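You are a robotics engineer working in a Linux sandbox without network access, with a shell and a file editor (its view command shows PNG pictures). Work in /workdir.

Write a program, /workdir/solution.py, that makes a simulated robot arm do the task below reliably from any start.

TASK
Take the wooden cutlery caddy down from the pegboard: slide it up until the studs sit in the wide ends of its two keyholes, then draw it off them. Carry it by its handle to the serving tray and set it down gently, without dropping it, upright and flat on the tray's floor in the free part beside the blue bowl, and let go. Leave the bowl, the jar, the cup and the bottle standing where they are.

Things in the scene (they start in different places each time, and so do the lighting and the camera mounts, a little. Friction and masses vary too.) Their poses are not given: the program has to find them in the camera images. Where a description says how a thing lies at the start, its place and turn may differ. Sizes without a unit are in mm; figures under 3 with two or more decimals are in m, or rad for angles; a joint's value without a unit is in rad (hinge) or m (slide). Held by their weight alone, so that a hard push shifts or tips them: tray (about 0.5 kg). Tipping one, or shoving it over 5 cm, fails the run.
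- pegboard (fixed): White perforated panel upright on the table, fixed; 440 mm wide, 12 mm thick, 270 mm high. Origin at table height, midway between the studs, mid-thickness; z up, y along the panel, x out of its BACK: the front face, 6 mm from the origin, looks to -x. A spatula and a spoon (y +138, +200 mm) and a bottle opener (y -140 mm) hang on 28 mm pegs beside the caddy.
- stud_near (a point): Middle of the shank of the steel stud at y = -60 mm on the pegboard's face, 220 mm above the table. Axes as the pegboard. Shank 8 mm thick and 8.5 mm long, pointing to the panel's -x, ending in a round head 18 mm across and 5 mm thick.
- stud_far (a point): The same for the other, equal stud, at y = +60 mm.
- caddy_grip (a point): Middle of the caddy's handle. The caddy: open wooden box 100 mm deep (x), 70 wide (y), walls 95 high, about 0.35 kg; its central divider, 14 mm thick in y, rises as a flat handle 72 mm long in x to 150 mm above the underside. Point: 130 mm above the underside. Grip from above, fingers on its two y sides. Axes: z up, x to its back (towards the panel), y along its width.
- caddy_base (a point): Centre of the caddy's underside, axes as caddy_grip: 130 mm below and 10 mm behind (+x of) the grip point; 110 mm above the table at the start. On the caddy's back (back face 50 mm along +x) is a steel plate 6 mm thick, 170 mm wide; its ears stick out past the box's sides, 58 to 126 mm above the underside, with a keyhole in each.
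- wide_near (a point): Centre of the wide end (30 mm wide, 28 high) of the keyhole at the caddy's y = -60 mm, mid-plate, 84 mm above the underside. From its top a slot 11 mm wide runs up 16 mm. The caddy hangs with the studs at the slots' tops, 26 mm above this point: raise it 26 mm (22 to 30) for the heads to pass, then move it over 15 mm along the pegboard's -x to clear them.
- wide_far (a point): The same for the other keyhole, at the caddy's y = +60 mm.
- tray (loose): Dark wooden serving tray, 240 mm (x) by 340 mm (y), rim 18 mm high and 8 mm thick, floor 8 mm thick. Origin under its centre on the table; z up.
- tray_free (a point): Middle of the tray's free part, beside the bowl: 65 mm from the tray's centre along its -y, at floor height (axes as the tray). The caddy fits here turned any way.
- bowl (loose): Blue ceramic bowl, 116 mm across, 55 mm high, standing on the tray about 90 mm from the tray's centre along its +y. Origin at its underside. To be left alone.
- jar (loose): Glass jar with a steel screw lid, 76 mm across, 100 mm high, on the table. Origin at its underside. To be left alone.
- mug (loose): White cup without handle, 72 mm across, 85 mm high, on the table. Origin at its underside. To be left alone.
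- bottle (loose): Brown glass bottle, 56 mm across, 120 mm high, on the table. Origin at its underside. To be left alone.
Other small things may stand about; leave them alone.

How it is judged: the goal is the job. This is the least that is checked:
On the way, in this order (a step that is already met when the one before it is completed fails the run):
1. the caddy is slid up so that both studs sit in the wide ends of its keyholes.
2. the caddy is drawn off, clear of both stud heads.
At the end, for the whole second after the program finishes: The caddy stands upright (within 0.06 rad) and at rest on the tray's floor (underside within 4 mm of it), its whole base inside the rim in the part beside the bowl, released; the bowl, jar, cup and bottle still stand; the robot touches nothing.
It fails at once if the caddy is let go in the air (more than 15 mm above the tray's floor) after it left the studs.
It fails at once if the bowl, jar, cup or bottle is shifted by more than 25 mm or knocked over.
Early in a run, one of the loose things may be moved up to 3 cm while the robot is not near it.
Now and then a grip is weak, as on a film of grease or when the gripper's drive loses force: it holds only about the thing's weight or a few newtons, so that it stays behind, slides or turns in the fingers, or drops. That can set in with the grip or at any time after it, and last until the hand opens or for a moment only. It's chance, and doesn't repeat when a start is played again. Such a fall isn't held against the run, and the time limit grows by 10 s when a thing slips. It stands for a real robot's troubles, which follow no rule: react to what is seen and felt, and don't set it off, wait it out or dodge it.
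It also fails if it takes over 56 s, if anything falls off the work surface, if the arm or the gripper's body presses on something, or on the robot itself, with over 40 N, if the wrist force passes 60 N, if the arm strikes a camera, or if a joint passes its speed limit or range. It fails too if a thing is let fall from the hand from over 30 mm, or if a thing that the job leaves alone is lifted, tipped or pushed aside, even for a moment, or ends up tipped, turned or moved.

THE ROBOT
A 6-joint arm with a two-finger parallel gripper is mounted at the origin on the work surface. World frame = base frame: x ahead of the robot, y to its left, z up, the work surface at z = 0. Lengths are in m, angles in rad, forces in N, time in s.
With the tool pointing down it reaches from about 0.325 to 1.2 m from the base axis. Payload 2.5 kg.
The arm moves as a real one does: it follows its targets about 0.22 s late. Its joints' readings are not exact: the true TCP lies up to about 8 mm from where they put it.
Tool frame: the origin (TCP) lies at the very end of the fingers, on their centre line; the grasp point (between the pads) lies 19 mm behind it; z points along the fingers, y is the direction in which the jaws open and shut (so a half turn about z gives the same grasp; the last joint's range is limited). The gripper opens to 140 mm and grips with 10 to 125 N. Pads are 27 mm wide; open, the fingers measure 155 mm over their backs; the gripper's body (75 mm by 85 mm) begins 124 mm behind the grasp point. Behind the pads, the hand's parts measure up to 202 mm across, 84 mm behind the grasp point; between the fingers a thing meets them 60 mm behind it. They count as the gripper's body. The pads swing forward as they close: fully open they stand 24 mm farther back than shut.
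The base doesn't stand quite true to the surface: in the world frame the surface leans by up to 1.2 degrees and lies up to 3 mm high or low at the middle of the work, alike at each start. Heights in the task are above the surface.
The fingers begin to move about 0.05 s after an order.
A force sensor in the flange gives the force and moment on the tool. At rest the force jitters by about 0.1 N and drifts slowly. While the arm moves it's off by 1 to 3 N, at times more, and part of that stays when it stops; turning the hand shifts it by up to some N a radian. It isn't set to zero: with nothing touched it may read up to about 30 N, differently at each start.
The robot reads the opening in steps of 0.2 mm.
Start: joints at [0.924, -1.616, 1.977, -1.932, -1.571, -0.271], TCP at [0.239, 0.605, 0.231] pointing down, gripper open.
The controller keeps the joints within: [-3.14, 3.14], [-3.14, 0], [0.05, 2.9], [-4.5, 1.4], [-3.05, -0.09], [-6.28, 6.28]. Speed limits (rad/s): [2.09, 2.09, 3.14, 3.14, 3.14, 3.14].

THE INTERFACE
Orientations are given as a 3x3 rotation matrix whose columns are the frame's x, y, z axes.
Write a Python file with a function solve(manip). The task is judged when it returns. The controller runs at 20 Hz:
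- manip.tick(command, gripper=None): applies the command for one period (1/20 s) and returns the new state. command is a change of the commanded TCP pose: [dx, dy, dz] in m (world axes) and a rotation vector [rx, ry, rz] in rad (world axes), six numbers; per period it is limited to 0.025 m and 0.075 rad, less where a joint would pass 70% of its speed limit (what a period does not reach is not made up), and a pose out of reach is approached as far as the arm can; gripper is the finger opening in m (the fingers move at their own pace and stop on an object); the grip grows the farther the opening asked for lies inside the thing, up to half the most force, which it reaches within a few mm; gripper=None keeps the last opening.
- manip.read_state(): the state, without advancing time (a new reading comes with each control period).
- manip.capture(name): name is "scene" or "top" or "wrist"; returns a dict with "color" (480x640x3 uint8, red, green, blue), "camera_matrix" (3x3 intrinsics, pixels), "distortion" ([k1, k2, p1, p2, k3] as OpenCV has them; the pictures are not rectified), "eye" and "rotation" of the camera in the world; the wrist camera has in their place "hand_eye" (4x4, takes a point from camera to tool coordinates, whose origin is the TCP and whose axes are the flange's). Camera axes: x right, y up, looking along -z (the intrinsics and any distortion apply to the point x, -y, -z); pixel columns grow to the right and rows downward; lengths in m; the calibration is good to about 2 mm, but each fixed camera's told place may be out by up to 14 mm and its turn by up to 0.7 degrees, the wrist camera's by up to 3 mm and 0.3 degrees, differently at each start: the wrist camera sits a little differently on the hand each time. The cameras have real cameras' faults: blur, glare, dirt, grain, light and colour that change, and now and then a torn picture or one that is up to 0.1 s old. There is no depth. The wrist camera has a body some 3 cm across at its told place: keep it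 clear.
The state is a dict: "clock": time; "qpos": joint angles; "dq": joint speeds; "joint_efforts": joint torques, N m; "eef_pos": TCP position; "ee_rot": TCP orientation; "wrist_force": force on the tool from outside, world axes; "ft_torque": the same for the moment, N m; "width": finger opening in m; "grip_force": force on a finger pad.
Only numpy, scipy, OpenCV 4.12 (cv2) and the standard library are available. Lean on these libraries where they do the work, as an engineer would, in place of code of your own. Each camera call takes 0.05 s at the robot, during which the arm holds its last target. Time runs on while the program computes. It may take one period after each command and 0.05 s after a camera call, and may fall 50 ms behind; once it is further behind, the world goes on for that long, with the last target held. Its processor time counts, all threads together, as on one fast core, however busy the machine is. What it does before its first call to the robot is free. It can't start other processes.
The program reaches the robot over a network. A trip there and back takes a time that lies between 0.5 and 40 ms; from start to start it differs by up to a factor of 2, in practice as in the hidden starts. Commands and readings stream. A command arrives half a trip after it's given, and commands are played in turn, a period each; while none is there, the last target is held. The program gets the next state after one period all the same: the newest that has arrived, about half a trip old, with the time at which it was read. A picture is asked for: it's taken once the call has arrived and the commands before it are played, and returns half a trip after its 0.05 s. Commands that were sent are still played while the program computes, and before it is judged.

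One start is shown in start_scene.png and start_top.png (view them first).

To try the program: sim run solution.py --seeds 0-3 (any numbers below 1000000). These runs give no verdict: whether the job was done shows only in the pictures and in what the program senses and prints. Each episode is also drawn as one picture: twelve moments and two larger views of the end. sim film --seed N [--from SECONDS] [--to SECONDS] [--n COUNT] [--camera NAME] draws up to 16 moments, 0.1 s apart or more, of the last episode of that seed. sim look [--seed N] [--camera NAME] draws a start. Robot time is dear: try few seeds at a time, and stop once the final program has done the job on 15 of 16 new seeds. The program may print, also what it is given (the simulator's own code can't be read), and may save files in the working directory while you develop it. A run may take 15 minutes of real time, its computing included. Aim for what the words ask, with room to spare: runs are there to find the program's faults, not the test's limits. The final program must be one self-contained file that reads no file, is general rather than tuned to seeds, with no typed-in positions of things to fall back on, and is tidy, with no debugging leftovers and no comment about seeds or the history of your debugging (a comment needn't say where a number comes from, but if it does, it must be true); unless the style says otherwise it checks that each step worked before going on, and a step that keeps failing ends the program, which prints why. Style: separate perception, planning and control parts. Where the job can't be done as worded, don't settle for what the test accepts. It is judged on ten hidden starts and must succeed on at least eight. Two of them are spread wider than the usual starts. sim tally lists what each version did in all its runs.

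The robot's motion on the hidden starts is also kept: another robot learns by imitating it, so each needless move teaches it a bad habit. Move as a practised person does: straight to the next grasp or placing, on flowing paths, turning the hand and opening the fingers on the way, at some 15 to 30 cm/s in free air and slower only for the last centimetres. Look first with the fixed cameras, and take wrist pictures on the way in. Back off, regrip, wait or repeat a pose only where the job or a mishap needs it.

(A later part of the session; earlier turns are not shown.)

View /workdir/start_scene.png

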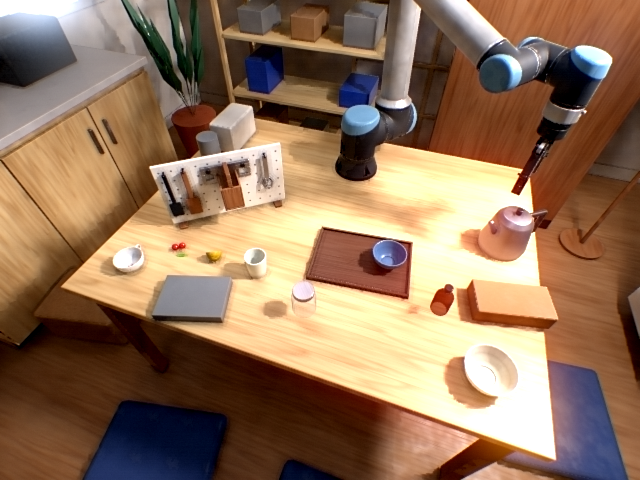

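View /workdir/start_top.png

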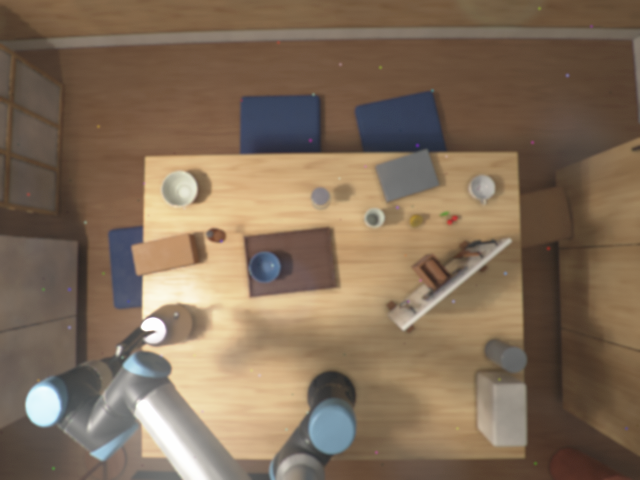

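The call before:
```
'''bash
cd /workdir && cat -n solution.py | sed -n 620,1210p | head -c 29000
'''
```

```text
   620	        if self.tray_fits:
   621	            change = difference(guess, median_pose(self.tray_fits[-5:]))
   622	            self.tray = moved(guess, change * (1, 1, 0, 0, 0, 1))
   623	
   624	    def floor_is_known(self):
   625	        heights = np.sort([T[2, 3] for T in self.bowl_fits[-3:]])
   626	        return bool(np.any(np.diff(heights) < 0.005))
   627	
   628	    def expect_caddy(self, T):
   629	        self.caddy, self.caddy_fits = T, []
   630	
   631	    def level_axes(self, ahead):
   632	        """Axes with z square to the table and x near `ahead`.
   633	
   634	        The pegboard's lean is partly the table's and partly the arm's own error: half is used.
   635	        """
   636	        up = unit(self.board[:3, 2] + UP)
   637	        side = unit(np.cross(up, ahead))
   638	        return np.column_stack([np.cross(side, up), side, up])
   639	
   640	    def off_hook(self, caddy):
   641	        """How far a caddy pose lies from the hanging one at the studs, in the pegboard's axes."""
   642	        studs = (0.047, 0, 0.110)
   643	        return apply(inverse(self.board) @ caddy, studs) - apply(HANGING, studs)
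   644	
   645	    def caddy_hangs(self):
   646	        return np.all(np.abs(self.off_hook(self.caddy)) < (0.016, 0.016, 0.035))
   647	
   648	    def caddy_is_placed(self):
   649	        T = inverse(self.tray) @ self.caddy
   650	        x, y, z = apply(T, corners((-0.05, -0.035, 0), (0.05, 0.035, 0))).T
   651	        return (tilt(T) < 0.06 and abs(z.mean() - FLOOR) < 0.012 and np.abs(x).max() < 0.105
   652	                and -0.155 < y.min() and y.max() < 0.02)
   653	
   654	
   655	# ======================================================================================
   656	# Planning
   657	# ======================================================================================
   658	
   659	# The tool in the frame of the caddy's base: on the handle, near the centre of mass,
   660	# with the wrist camera on the side away from the plate.
   661	GRIP = pose((0.0, 0, 0.111), (0, np.pi, 0))
   662	# A grasp: tool pose on the caddy, the caddy's turn on the tray, whether slips can be seen.
   663	Grasp = namedtuple("Grasp", "grip turn watched")
   664	LIFT = 0.026  # from hanging to the studs in the middle of the wide ends
   665	CARRY_HEIGHT = 0.155  # of the caddy's underside: well above the bottle
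   666	FREE_SPEED = 0.28
   667	TOUCH_SPEED = 0.009
   668	ACCELERATION = 0.7
   669	
   670	
   671	class Path:
   672	    """A smooth, timed tool path from start to goal, pulled towards the points between."""
   673	
   674	    def __init__(self, start, between, goal, speed=FREE_SPEED, turn=(0.0, 0.8), end_speed=0.0,
   675	                 braking=ACCELERATION, slow_start=0.0):
   676	        self.start, self.goal, self.turn = start, goal, turn
   677	        points = np.array([start[:3, 3], *between, goal[:3, 3]])
   678	        degree = min(2, len(points) - 1)
   679	        knots = np.r_[[0] * degree, np.linspace(0, 1, len(points) - degree + 1), [1] * degree]
   680	        self.points = BSpline(knots, points, degree)(np.linspace(0, 1, 200))
   681	        steps = np.diff(self.points, axis=0)
   682	        lengths = np.linalg.norm(steps, axis=1) + 1e-9
   683	        self.arc = np.r_[0, np.cumsum(lengths)]
   684	        bend = np.linalg.norm(np.diff(steps / lengths[:, None], axis=0), axis=1) / lengths[1:]
   685	        limit = np.r_[0, np.minimum(speed ** 2, ACCELERATION / (bend + 1e-9)), end_speed ** 2]
   686	        limit = np.where(self.arc < slow_start, np.minimum(limit, 0.045 ** 2), limit)
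   687	        gain, loss = 2 * ACCELERATION * self.arc, 2 * braking * self.arc
   688	        limit = np.minimum.accumulate(limit - gain) + gain
   689	        limit = np.minimum.accumulate((limit + loss)[::-1])[::-1] - loss
   690	        speeds = np.sqrt(limit.clip(0))
   691	        self.times = np.r_[0, np.cumsum(2 * lengths / (speeds[1:] + speeds[:-1] + 1e-9))]
   692	        self.rotation = rotvec(goal @ inverse(start))
   693	        self.times *= max(1, np.linalg.norm(self.rotation) / (0.55 * np.ptp(turn) * self.times[-1]))
   694	        self.duration = self.times[-1]
   695	
   696	    def remaining(self, t):
   697	        return self.arc[-1] - np.interp(t, self.times, self.arc)
   698	
   699	    def at(self, t):
   700	        u = np.interp(t / self.duration, self.turn, (0, 1))
   701	        T = pose(turn=self.rotation * u * u * (3 - 2 * u)) @ self.start
   702	        T[:3, 3] = [np.interp(t, self.times, axis) for axis in self.points.T]
   703	        return T
   704	
   705	
   706	def reach_path(start, grasp):
   707	    """Up, round the robot's base, and down onto the handle of the hanging caddy."""
   708	    a, b, front = start[:3, 3], grasp[:3, 3], grasp[:3, 0]
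   709	    over = b + 0.16 * UP + 0.02 * front
   710	    middle = 0.5 * (a + over)
   711	    middle[:2] *= max(1, 0.47 / np.linalg.norm(middle[:2]))
   712	    middle[2] = over[2] - 0.03
   713	    return Path(start, [middle, over, b + 0.04 * UP], grasp, turn=(0, 0.6), braking=0.14)
   714	
   715	
   716	def lift_path(start, scene, height):
   717	    """Up the slots, leaning a little outwards so as to rub on neither panel nor heads."""
   718	    direction = scene.board[:3, :3] @ (-0.012, 0, 1)
   719	    return Path(start, [], shifted(start, height * direction), speed=0.06)
   720	
   721	
   722	def standing_pose(scene, turn):
   723	    """Where the caddy is to stand: midway between rim and bowl.
   724	
   725	    With no turn its plate is at the end away from the bowl.
   726	    """
   727	    bowl_y = 0.09 if scene.bowl is None else (inverse(scene.tray) @ scene.bowl)[1, 3]
   728	    y = np.clip((bowl_y - 0.058 - 0.162) / 2, -0.085, -0.065)
   729	    T = pose(apply(scene.tray, (0, y, FLOOR)))
   730	    T[:3, :3] = scene.level_axes(-scene.tray[:3, 1])
   731	    return T @ pose(turn=turn * UP)
   732	
   733	
   734	def landing_pose(scene, grasp, held):
   735	    """The tool pose from which the floor is felt for; higher if the heights are less sure."""
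   736	    margin = 0.004 if scene.floor_is_known() and grasp.watched else 0.011
   737	    return shifted(standing_pose(scene, grasp.turn) @ inverse(held), margin * UP)
   738	
   739	
   740	def lattice(low, high, step=0.02):
   741	    axes = [np.linspace(a, b, int((b - a) / step) + 2) for a, b in zip(low, high)]
   742	    return np.stack(np.meshgrid(*axes), axis=-1).reshape(-1, 3)
   743	
   744	
   745	# Points that fill the fingers, the gripper's body with the wrist, and the camera; and the caddy.
   746	HAND_POINTS = np.vstack([lattice((-0.015, -0.055, -0.06), (0.015, 0.055, 0)),
   747	                         lattice((-0.02, -0.085, -0.15), (0.02, 0.085, -0.06)),
   748	                         lattice((-0.045, -0.045, -0.40), (0.045, 0.045, -0.15), 0.03),
   749	                         lattice((0.055, 0.0, -0.245), (0.10, 0.045, -0.20))])
   750	CADDY_POINTS = np.vstack([lattice(*box) for box in CADDY.boxes])
   751	
   752	
   753	def brushes(path, points, scene):
   754	    """How many of the tool's points come close to the pegboard, summed along a path."""
   755	    total = 0
   756	    for t in np.linspace(0, path.duration, 30):
   757	        x, y, z = apply(inverse(scene.board) @ path.at(t), points).T
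   758	        depth = np.where(np.abs(y) < 0.11, 0.026, 0.055)  # the studs; the utensils on their pegs
   759	        total += np.sum((-depth < x) & (x < 0.016) & (-0.22 < y) & (y < 0.25) & (z < 0.28))
   760	    return total
   761	
   762	
   763	def in_reach(tool, steepest):
   764	    """Whether the wrist is within the arm's range, and the hand leans no more than given."""
   765	    wrist = apply(tool, (0, 0, -0.37))
   766	    return 0.27 < np.linalg.norm(wrist[:2]) < 1.1 and -tool[2, 2] > np.cos(steepest)
   767	
   768	
   769	def carry_path(start, scene, grasp, held):
   770	    """Off the studs or up from the table, across above everything, and straight down."""
   771	    goal, out = landing_pose(scene, grasp, held), -scene.board[:3, 0]
   772	    a, hung = start[:3, 3], scene.caddy_hangs()
   773	    hang = GRIP[2, 3] if grasp.watched else np.linalg.norm(apply(held, CADDY_CORNERS), axis=1).max()
   774	    over = np.r_[goal[:2, 3], scene.board[2, 3] + CARRY_HEIGHT + hang]
   775	    paths = []
   776	    for distance in (0.09, 0.14, 0.2) if hung else (0.0, 0.07, 0.14):
   777	        clear = np.r_[(a + distance * out)[:2], over[2]]
   778	        first = a + 0.03 * out if hung else a + 0.05 * UP + 0.4 * distance * out
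   779	        paths.append(Path(start, [first, clear, over, over - 0.07 * UP], goal, turn=(0.25, 0.68),
   780	                          end_speed=TOUCH_SPEED, braking=0.25, slow_start=0.012 if hung else 0.004))
   781	    points = np.vstack([HAND_POINTS, apply(held, CADDY_POINTS)])
   782	    counts = np.array([brushes(path, points, scene) for path in paths])
   783	    return paths[np.argmax(counts <= 1.1 * counts.min())]
   784	
   785	
   786	def lookout_path(start, point):
   787	    """To a pose above the pegboard's height from which the wrist camera sees round a point."""
   788	    side = unit(start[:3, 1] * (1, 1, 0))
   789	    ahead = np.cross(side, -UP)
   790	    goal = pose((*(point - 0.01 * ahead)[:2], 0.31))
   791	    goal[:3, :3] = np.column_stack([ahead, side, -UP])
   792	    return Path(start, [np.r_[start[:2, 3], 0.31]], goal, turn=(0.2, 1.0))
   793	
   794	
   795	def spare_grasps():
   796	    """Tool poses on a fallen caddy, each with a cost: on the handle, or else on an ear."""
   797	    pads = pose((0, 0, -0.019), (0, np.pi, 0))
   798	    for flip in (0, np.pi):
   799	        for pitch in np.array([0, 22, -22, 45, -45]) * DEG:
   800	            on_handle = pose((-0.01, 0, 0.132), (0, pitch, 0)) @ pose(turn=flip * UP) @ pads
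   801	            yield on_handle, 0.3 + abs(pitch) + 0.1 * flip
   802	        for side, lean in itertools.product((-1, 1), np.array([34, 46, 58, 70]) * DEG):
   803	            on_ear = pose((0.047, 0.072 * side, 0.112), (-side * lean, 0, 0))
   804	            yield on_ear @ pose(turn=(flip + np.pi / 2) * UP) @ pads, 3 + 0.7 * lean
   805	
   806	
   807	def plan_regrasp(start, scene):
   808	    """The best grasp on the caddy as it now lies, and the path to it."""
   809	    options = [(GRIP, 0.0)] + ([] if scene.caddy_hangs() else list(spare_grasps()))
   810	    ranked = []
   811	    for (grip, cost), turn in itertools.product(options, (0, np.pi / 2, -np.pi / 2)):
   812	        tool, end = scene.caddy @ grip, standing_pose(scene, turn) @ grip
   813	        if in_reach(tool, 55 * DEG) and in_reach(end, 73 * DEG):
   814	            swing = sum(np.linalg.norm(difference(tool, T)[3:]) for T in (start, end))
   815	            cost += np.arccos(-tool[2, 2]) + 0.2 * swing + 0.3 * abs(turn)
   816	            ranked.append((cost, Grasp(grip, turn, grip is GRIP)))
   817	    for _, grasp in sorted(ranked, key=lambda option: option[0]):
   818	        tool = scene.caddy @ grasp.grip
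   819	        back = min(0.12, 0.7 * np.linalg.norm(tool[:3, 3] - start[:3, 3]))
   820	        between = apply(tool, [(0, 0, -back), (0, 0, -0.3 * back)])
   821	        path = Path(start, between, tool, turn=(0, 0.6), braking=0.08)
   822	        if not brushes(path, HAND_POINTS, scene):
   823	            return grasp, path
   824	    raise Failure("the caddy lies where the hand cannot get hold of it")
   825	
   826	
   827	# ======================================================================================
   828	# Control
   829	# ======================================================================================
   830	
   831	PERIOD = 0.05
   832	PICTURE_HOLD = 0.07  # how long the arm's target stands still for a picture
   833	FIRM_GRIP = 45.0  # pad force, N; a sound grip gives about 60
   834	JAM_FORCE = 14.0
   835	TOUCH_FORCE = 2.0  # less than the caddy weighs
   836	FULL, WIDE, READY, SHUT = 0.14, 0.09, 0.035, 0.0  # finger openings
   837	TRIES = 5
   838	
   839	
   840	class Arm:
   841	    """The robot: sends targets, keeps recent readings, takes pictures."""
   842	
   843	    def __init__(self, manip):
   844	        self.manip, self.history = manip, []
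   845	        self.record(manip.read_state())
   846	        self.target = self.tool
   847	        self.force_zero = self.state["wrist_force"]
   848	        self.hand_eye = None
   849	
   850	    def record(self, state):
   851	        self.state, self.clock, self.width = state, state["clock"], state["width"]
   852	        self.tool = pose(state["eef_pos"])
   853	        self.tool[:3, :3] = state["ee_rot"]
   854	        self.history = self.history[-19:] + [(self.clock, self.tool, state["wrist_force"])]
   855	
   856	    def step(self, target=None, opening=None):
   857	        target = self.target if target is None else target
   858	        shift, turn = target[:3, 3] - self.target[:3, 3], rotvec(target @ inverse(self.target))
   859	        scale = 1 / max(1, np.linalg.norm(shift) / 0.0249, np.linalg.norm(turn) / 0.0749)
   860	        position = self.target[:3, 3] + scale * shift
   861	        self.target = pose(turn=scale * turn) @ self.target
   862	        self.target[:3, 3] = position
   863	        self.record(self.manip.tick(scale * np.r_[shift, turn], opening))
   864	
   865	    def halt(self):
   866	        """Stop where the tool is, instead of where its target has run ahead to."""
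   867	        stop = self.tool
   868	        while np.linalg.norm(self.target[:3, 3] - stop[:3, 3]) > 1e-4:
   869	            self.step(stop)
   870	
   871	    def open(self, opening):
   872	        for _ in range(12):
   873	            self.step(opening=opening)
   874	            if self.width > 0.024:
   875	                break
   876	        self.history = self.history[-1:]  # forces felt through the grip are no guide any more
   877	
   878	    def tare(self, count=4):
   879	        self.force_zero = np.median([force for _, _, force in self.history[-count:]], axis=0)
   880	
   881	    @property
   882	    def force(self):
   883	        return self.state["wrist_force"] - self.force_zero
   884	
   885	    @property
   886	    def bump(self):
   887	        """Size of the force's departure from the last second's, which ignores the sensor's drift."""
   888	        usual = np.median([force for _, _, force in self.history], axis=0)
   889	        return np.linalg.norm(self.state["wrist_force"] - usual)
   890	
   891	    @property
   892	    def holding(self):
   893	        return 0.002 < self.width < 0.018
   894	
   895	    @property
   896	    def firm(self):
   897	        return self.holding and self.state["grip_force"] > FIRM_GRIP
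   898	
   899	    @property
   900	    def lag(self):
   901	        return np.linalg.norm(self.target[:3, 3] - self.tool[:3, 3])
   902	
   903	    def fixed_views(self):
   904	        views = []
   905	        for name in ("scene", "top"):
   906	            shot = self.manip.capture(name)
   907	            camera = pose(shot["eye"])
   908	            camera[:3, :3] = shot["rotation"]
   909	            views.append(View(shot, camera))
   910	        return views
   911	
   912	    def calibrate(self):
   913	        """Correct the wrist camera's told place by where it sees the finger pads."""
   914	        shot = self.manip.capture("wrist")
   915	        fit = fit_shape(View(shot, shot["hand_eye"]), pads_shape(self.width), np.eye(4),
   916	                        doubt(4, 4, 3, 0, 0, 0.1), PADS_SEARCH)
   917	        self.hand_eye = (inverse(fit.pose) if fit.support > 0.6 else np.eye(4)) @ shot["hand_eye"]
   918	
   919	    def wrist_view(self):
   920	        """A wrist picture with the fingers masked, and the tool's pose when it was taken."""
   921	        shot = self.manip.capture("wrist")
   922	        self.record(self.manip.read_state())
   923	        (t0, before, _), (t1, after, _) = self.history[-2:]
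   924	        tool = moved(after, difference(after, before) * min(1, 0.06 / max(t1 - t0, 1e-3)))
   925	        view = View(shot, tool @ self.hand_eye)
   926	        for part in finger_hulls(self.width):
   927	            view.hide(apply(tool, part))
   928	        return view, tool
   929	
   930	
   931	class Motion:
   932	    """Plays a path on the arm; the goal may be changed on the way."""
   933	
   934	    def __init__(self, arm, path):
   935	        self.arm, self.path, self.time = arm, path, 0.0
   936	        self.goal, self.blend = path.goal, np.zeros((2, 6))
   937	
   938	    @property
   939	    def remaining(self):
   940	        return self.path.remaining(self.time)
   941	
   942	    @property
   943	    def done(self):
   944	        return self.time >= self.path.duration
   945	
   946	    @property
   947	    def correction(self):
   948	        return np.r_[self.goal[:3, 3] - self.path.goal[:3, 3],
   949	                     rotvec(self.goal @ inverse(self.path.goal))]
   950	
   951	    @property
   952	    def on_goal(self):
   953	        return np.all(np.abs(self.correction - self.blend[1]) < doubt(0.5, 0.5, 0.5, 0.3, 0.3, 0.3))
   954	
   955	    def step(self, opening=None, span=PERIOD):
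   956	        self.time += span
   957	        self.blend[0] += 0.4 * (self.correction - self.blend[0])
   958	        self.blend[1] += 0.4 * (self.blend[0] - self.blend[1])
   959	        T = self.path.at(self.time)
   960	        target = pose(turn=self.blend[1, 3:]) @ T
   961	        target[:3, 3] = T[:3, 3] + self.blend[1, :3]
   962	        self.arm.step(target, opening)
   963	
   964	    def glance(self):
   965	        """A wrist picture on the move; the steps either side make up for its pause."""
   966	        self.step(span=PERIOD + PICTURE_HOLD / 2)
   967	        picture = self.arm.wrist_view()
   968	        self.step(span=PERIOD + PICTURE_HOLD / 2)
   969	        return picture
   970	
   971	
   972	class Job:
   973	    """The steps of the task. Each checks its outcome and raises Mishap if it went wrong."""
   974	
   975	    def __init__(self, manip):
   976	        self.arm, self.scene = Arm(manip), Scene()
   977	        self.grasp = Grasp(GRIP, 0.0, True)
   978	        self.held = None  # the caddy's pose in the tool frame
   979	
   980	    def run(self):
   981	        self.survey()
   982	        path = reach_path(self.arm.target, self.scene.caddy @ GRIP)
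   983	        self.approach(path, self.scene.see_board)
   984	        for _ in range(TRIES):
   985	            try:
   986	                self.grip()
   987	                if self.scene.caddy_hangs():
   988	                    self.unhook()
   989	                self.carry()
   990	                self.set_down()
   991	                self.let_go()
   992	                return self.report()
   993	            except Mishap as mishap:
   994	                print(f"At {self.arm.clock:.1f} s {mishap}.")
   995	            if self.recover():
   996	                return self.report()
   997	        raise Failure(f"the caddy is not on the tray after {TRIES} tries")
   998	
   999	    def report(self):
  1000	        T = inverse(self.scene.tray) @ self.scene.caddy
  1001	        return (f"The caddy stands on the tray at x {T[0, 3] / MM:.0f} mm, y {T[1, 3] / MM:.0f} mm, "
  1002	                f"leaning {tilt(T):.3f} rad.")
  1003	
  1004	    def advance(self, motion, opening=None):
  1005	        motion.step(opening)
  1006	        if self.arm.bump > JAM_FORCE:
  1007	            self.arm.halt()
  1008	            raise Failure("the hand ran into something")
  1009	
  1010	    def finish(self, motion, opening=None, within=0.003):
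  1011	        """Play a motion to its end, and wait for the arm to catch up."""
  1012	        while not motion.done:
  1013	            self.advance(motion, opening)
  1014	        for _ in range(20):
  1015	            if self.arm.lag < within and motion.on_goal:
  1016	                break
  1017	            self.advance(motion, opening)
  1018	
  1019	    def survey(self):
  1020	        views = self.arm.fixed_views()
  1021	        self.arm.calibrate()
  1022	        for _ in range(TRIES):
  1023	            if self.scene.survey(views):
  1024	                return
  1025	            views = self.arm.fixed_views()
  1026	        raise Failure("the fixed cameras do not show the pegboard and the tray")
  1027	
  1028	    def approach(self, path, look):
  1029	        """Follow a path onto the caddy, steering by wrist pictures; look tells if it is sure."""
  1030	        motion = Motion(self.arm, path)
  1031	        for distance in (0.18, 0.13, 0.085, 0.05, 0.022):
  1032	            if distance > motion.remaining + 0.03:
  1033	                continue
  1034	            while motion.remaining > distance:
  1035	                self.advance(motion, WIDE)
  1036	            sure = look(motion.glance()[0])
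  1037	            if distance < 0.06 and not (sure or any(look(self.arm.wrist_view()[0]) for _ in range(6))):
  1038	                raise Failure("the wrist camera does not show the caddy clearly")
  1039	            motion.goal = self.scene.caddy @ self.grasp.grip
  1040	        self.finish(motion, READY, within=0.0025)
  1041	
  1042	    def grip(self):
  1043	        arm = self.arm
  1044	        arm.tare()
  1045	        for _ in range(12):
  1046	            arm.step(opening=SHUT)
  1047	            if arm.state["grip_force"] > 5:
  1048	                break
  1049	        view, tool = arm.wrist_view()
  1050	        if not arm.firm:
  1051	            raise Mishap("the grip is not firm")
  1052	        self.held = inverse(tool) @ self.scene.caddy
  1053	        seen = see_in_hand(view, tool, self.held) if self.grasp.watched else None
  1054	        if seen is not None:
  1055	            self.held = seen
  1056	
  1057	    def slipped(self, view, tool):
  1058	        """Whether the picture shows that the caddy moved in the fingers; keeps track of it."""
  1059	        seen = see_in_hand(view, tool, self.held) if self.grasp.watched else None
  1060	        if seen is None:
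  1061	            return False
  1062	        change = difference(self.held @ HANDLE, seen @ HANDLE)
  1063	        if np.linalg.norm(change[:3]) < 0.0025 and abs(change[4]) < 2 * DEG:
  1064	            return False
  1065	        self.held = seen
  1066	        return True
  1067	
  1068	    def unhook(self):
  1069	        """Raise the caddy until the studs are in the wide ends of the keyholes."""
  1070	        arm, scene = self.arm, self.scene
  1071	        motion = Motion(arm, lift_path(arm.target, scene, LIFT - scene.off_hook(scene.caddy)[2]))
  1072	        while not motion.done and arm.firm and np.linalg.norm(arm.force) < 2 * JAM_FORCE:
  1073	            motion.step()
  1074	        if not motion.done:
  1075	            arm.halt()
  1076	        if self.slipped(*arm.wrist_view()) or not motion.done or not arm.firm:
  1077	            self.rehang()
  1078	            raise Mishap("the caddy did not come up with the hand")
  1079	
  1080	    def rehang(self):
  1081	        """Take the caddy back to the panel and lower it until it hangs on the studs."""
  1082	        arm, (inwards, _, upwards) = self.arm, self.scene.board[:3, :3].T
  1083	        arm.halt()
  1084	        depth, _, height = self.scene.off_hook(arm.target @ self.held)
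  1085	        if height < 0.004:
  1086	            return
  1087	        back = shifted(arm.target, max(-depth, 0) * inwards)
  1088	        down = shifted(back, -height * upwards)
  1089	        motion = Motion(arm, Path(arm.target, [back[:3, 3]] * 2, down, speed=0.03))
  1090	        for _ in range(round(motion.path.duration / PERIOD) + 6):
  1091	            if arm.force[2] > 2 * TOUCH_FORCE or -arm.force @ inwards > JAM_FORCE:
  1092	                break
  1093	            motion.step()
  1094	        arm.halt()
  1095	
  1096	    def carry(self):
  1097	        """Take the caddy to just above the tray's floor, watching both on the way."""
  1098	        arm, scene = self.arm, self.scene
  1099	        motion = Motion(arm, carry_path(arm.target, scene, self.grasp, self.held))
  1100	        last_picture = arm.clock
  1101	        while not motion.done:
  1102	            if arm.clock - last_picture > (0.35 if arm.firm else 0.15):
  1103	                last_picture = arm.clock
  1104	                self.watch(motion)
  1105	            else:
  1106	                motion.step()
  1107	            if arm.state["grip_force"] > 5:
  1108	                scene.expect_caddy(arm.tool @ self.held)
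  1109	            if not arm.holding:
  1110	                raise Mishap("the caddy slipped out of the fingers")
  1111	            jammed, drawn = arm.bump > JAM_FORCE, -scene.off_hook(scene.caddy)[0]
  1112	            if scene.caddy_hangs() and (jammed or (not arm.firm and drawn < 0.003)):
  1113	                self.rehang()
  1114	                raise Mishap("the caddy did not come off the studs")
  1115	            if jammed:
  1116	                arm.halt()
  1117	                if motion.remaining > 0.02:
  1118	                    raise Failure("the caddy ran into something")
  1119	                return
  1120	        while not motion.on_goal:
  1121	            motion.step()
  1122	
  1123	    def watch(self, motion):
  1124	        arm, scene = self.arm, self.scene
  1125	        view, tool = motion.glance()
  1126	        if arm.holding:
  1127	            self.slipped(view, tool)
  1128	            if motion.remaining > 0.025:
  1129	                view.hide_shape(CADDY, tool @ self.held)
  1130	                scene.see_tray(view)
  1131	            motion.goal = landing_pose(scene, self.grasp, self.held)
  1132	
  1133	    def set_down(self):
  1134	        """Lower the caddy slowly until the floor carries it."""
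  1135	        arm, scene = self.arm, self.scene
  1136	        arm.tare(18)
  1137	        lowest = arm.target[2, 3] - 0.035
  1138	        while arm.target[2, 3] > lowest:
  1139	            arm.step(shifted(arm.target, -TOUCH_SPEED * PERIOD * UP))
  1140	            if arm.force[2] > TOUCH_FORCE:
  1141	                arm.step(shifted(arm.target, (arm.tool[2, 3] - arm.target[2, 3]) * UP))
  1142	                view, tool = arm.wrist_view()
  1143	                if arm.force[2] > TOUCH_FORCE:  # still borne when at rest
  1144	                    self.slipped(view, tool)
  1145	                    scene.expect_caddy(tool @ self.held)
  1146	                    return
  1147	            if not arm.holding:
  1148	                raise Mishap("the caddy slipped out of the fingers")
  1149	        raise Failure("the tray's floor was not felt where it was seen")
  1150	
  1151	    def let_go(self):
  1152	        arm, scene = self.arm, self.scene
  1153	        arm.open(0.06)
  1154	        away = Motion(arm, Path(arm.target, [], arm.target @ pose((0, 0, -0.07))))
  1155	        self.finish(away, within=0.008)
  1156	        if not any(scene.see_caddy(arm.wrist_view()[0]) for _ in range(3)):
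  1157	            raise Mishap("the caddy is not where it was put")
  1158	        if not scene.caddy_is_placed():
  1159	            raise Mishap("the caddy does not stand flat in the tray's free part")
  1160	
  1161	    def recover(self):
  1162	        """Find the caddy and bring the open fingers to it. True if it already stands as it should."""
  1163	        arm, scene = self.arm, self.scene
  1164	        arm.halt()
  1165	        arm.open(READY)
  1166	        if scene.caddy_hangs() and scene.see_hanging_caddy(arm.wrist_view()[0]):
  1167	            self.finish(Motion(arm, Path(arm.target, [], scene.caddy @ GRIP)), within=0.002)
  1168	            return False
  1169	        self.find_caddy()
  1170	        if scene.caddy_is_placed():
  1171	            return True
  1172	        self.grasp, path = plan_regrasp(arm.target, scene)
  1173	        self.approach(path, scene.see_hanging_caddy if scene.caddy_hangs() else scene.sure_of_caddy)
  1174	        return False
  1175	
  1176	    def find_caddy(self):
  1177	        """Look from above where the caddy was lost, then a little to each side."""
  1178	        arm, scene = self.arm, self.scene
  1179	        lost = scene.caddy
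  1180	        for aside in ((0, 0, 0), (-0.09, 0, 0), (0, 0.1, 0), (0, -0.1, 0)):
  1181	            spot = lost @ pose(aside)
  1182	            self.finish(Motion(arm, lookout_path(arm.target, spot[:3, 3])), FULL, within=0.002)
  1183	            view = arm.wrist_view()[0]
  1184	            if scene.see_hanging_caddy(view):
  1185	                return
  1186	            fallen = find_fallen(view, spot)
  1187	            if fallen is not None:
  1188	                scene.expect_caddy(fallen)
  1189	                view.hide_shape(CADDY, fallen)
  1190	                scene.see_tray(view)
  1191	                return
  1192	        raise Failure("the fallen caddy cannot be found")
  1193	
  1
```

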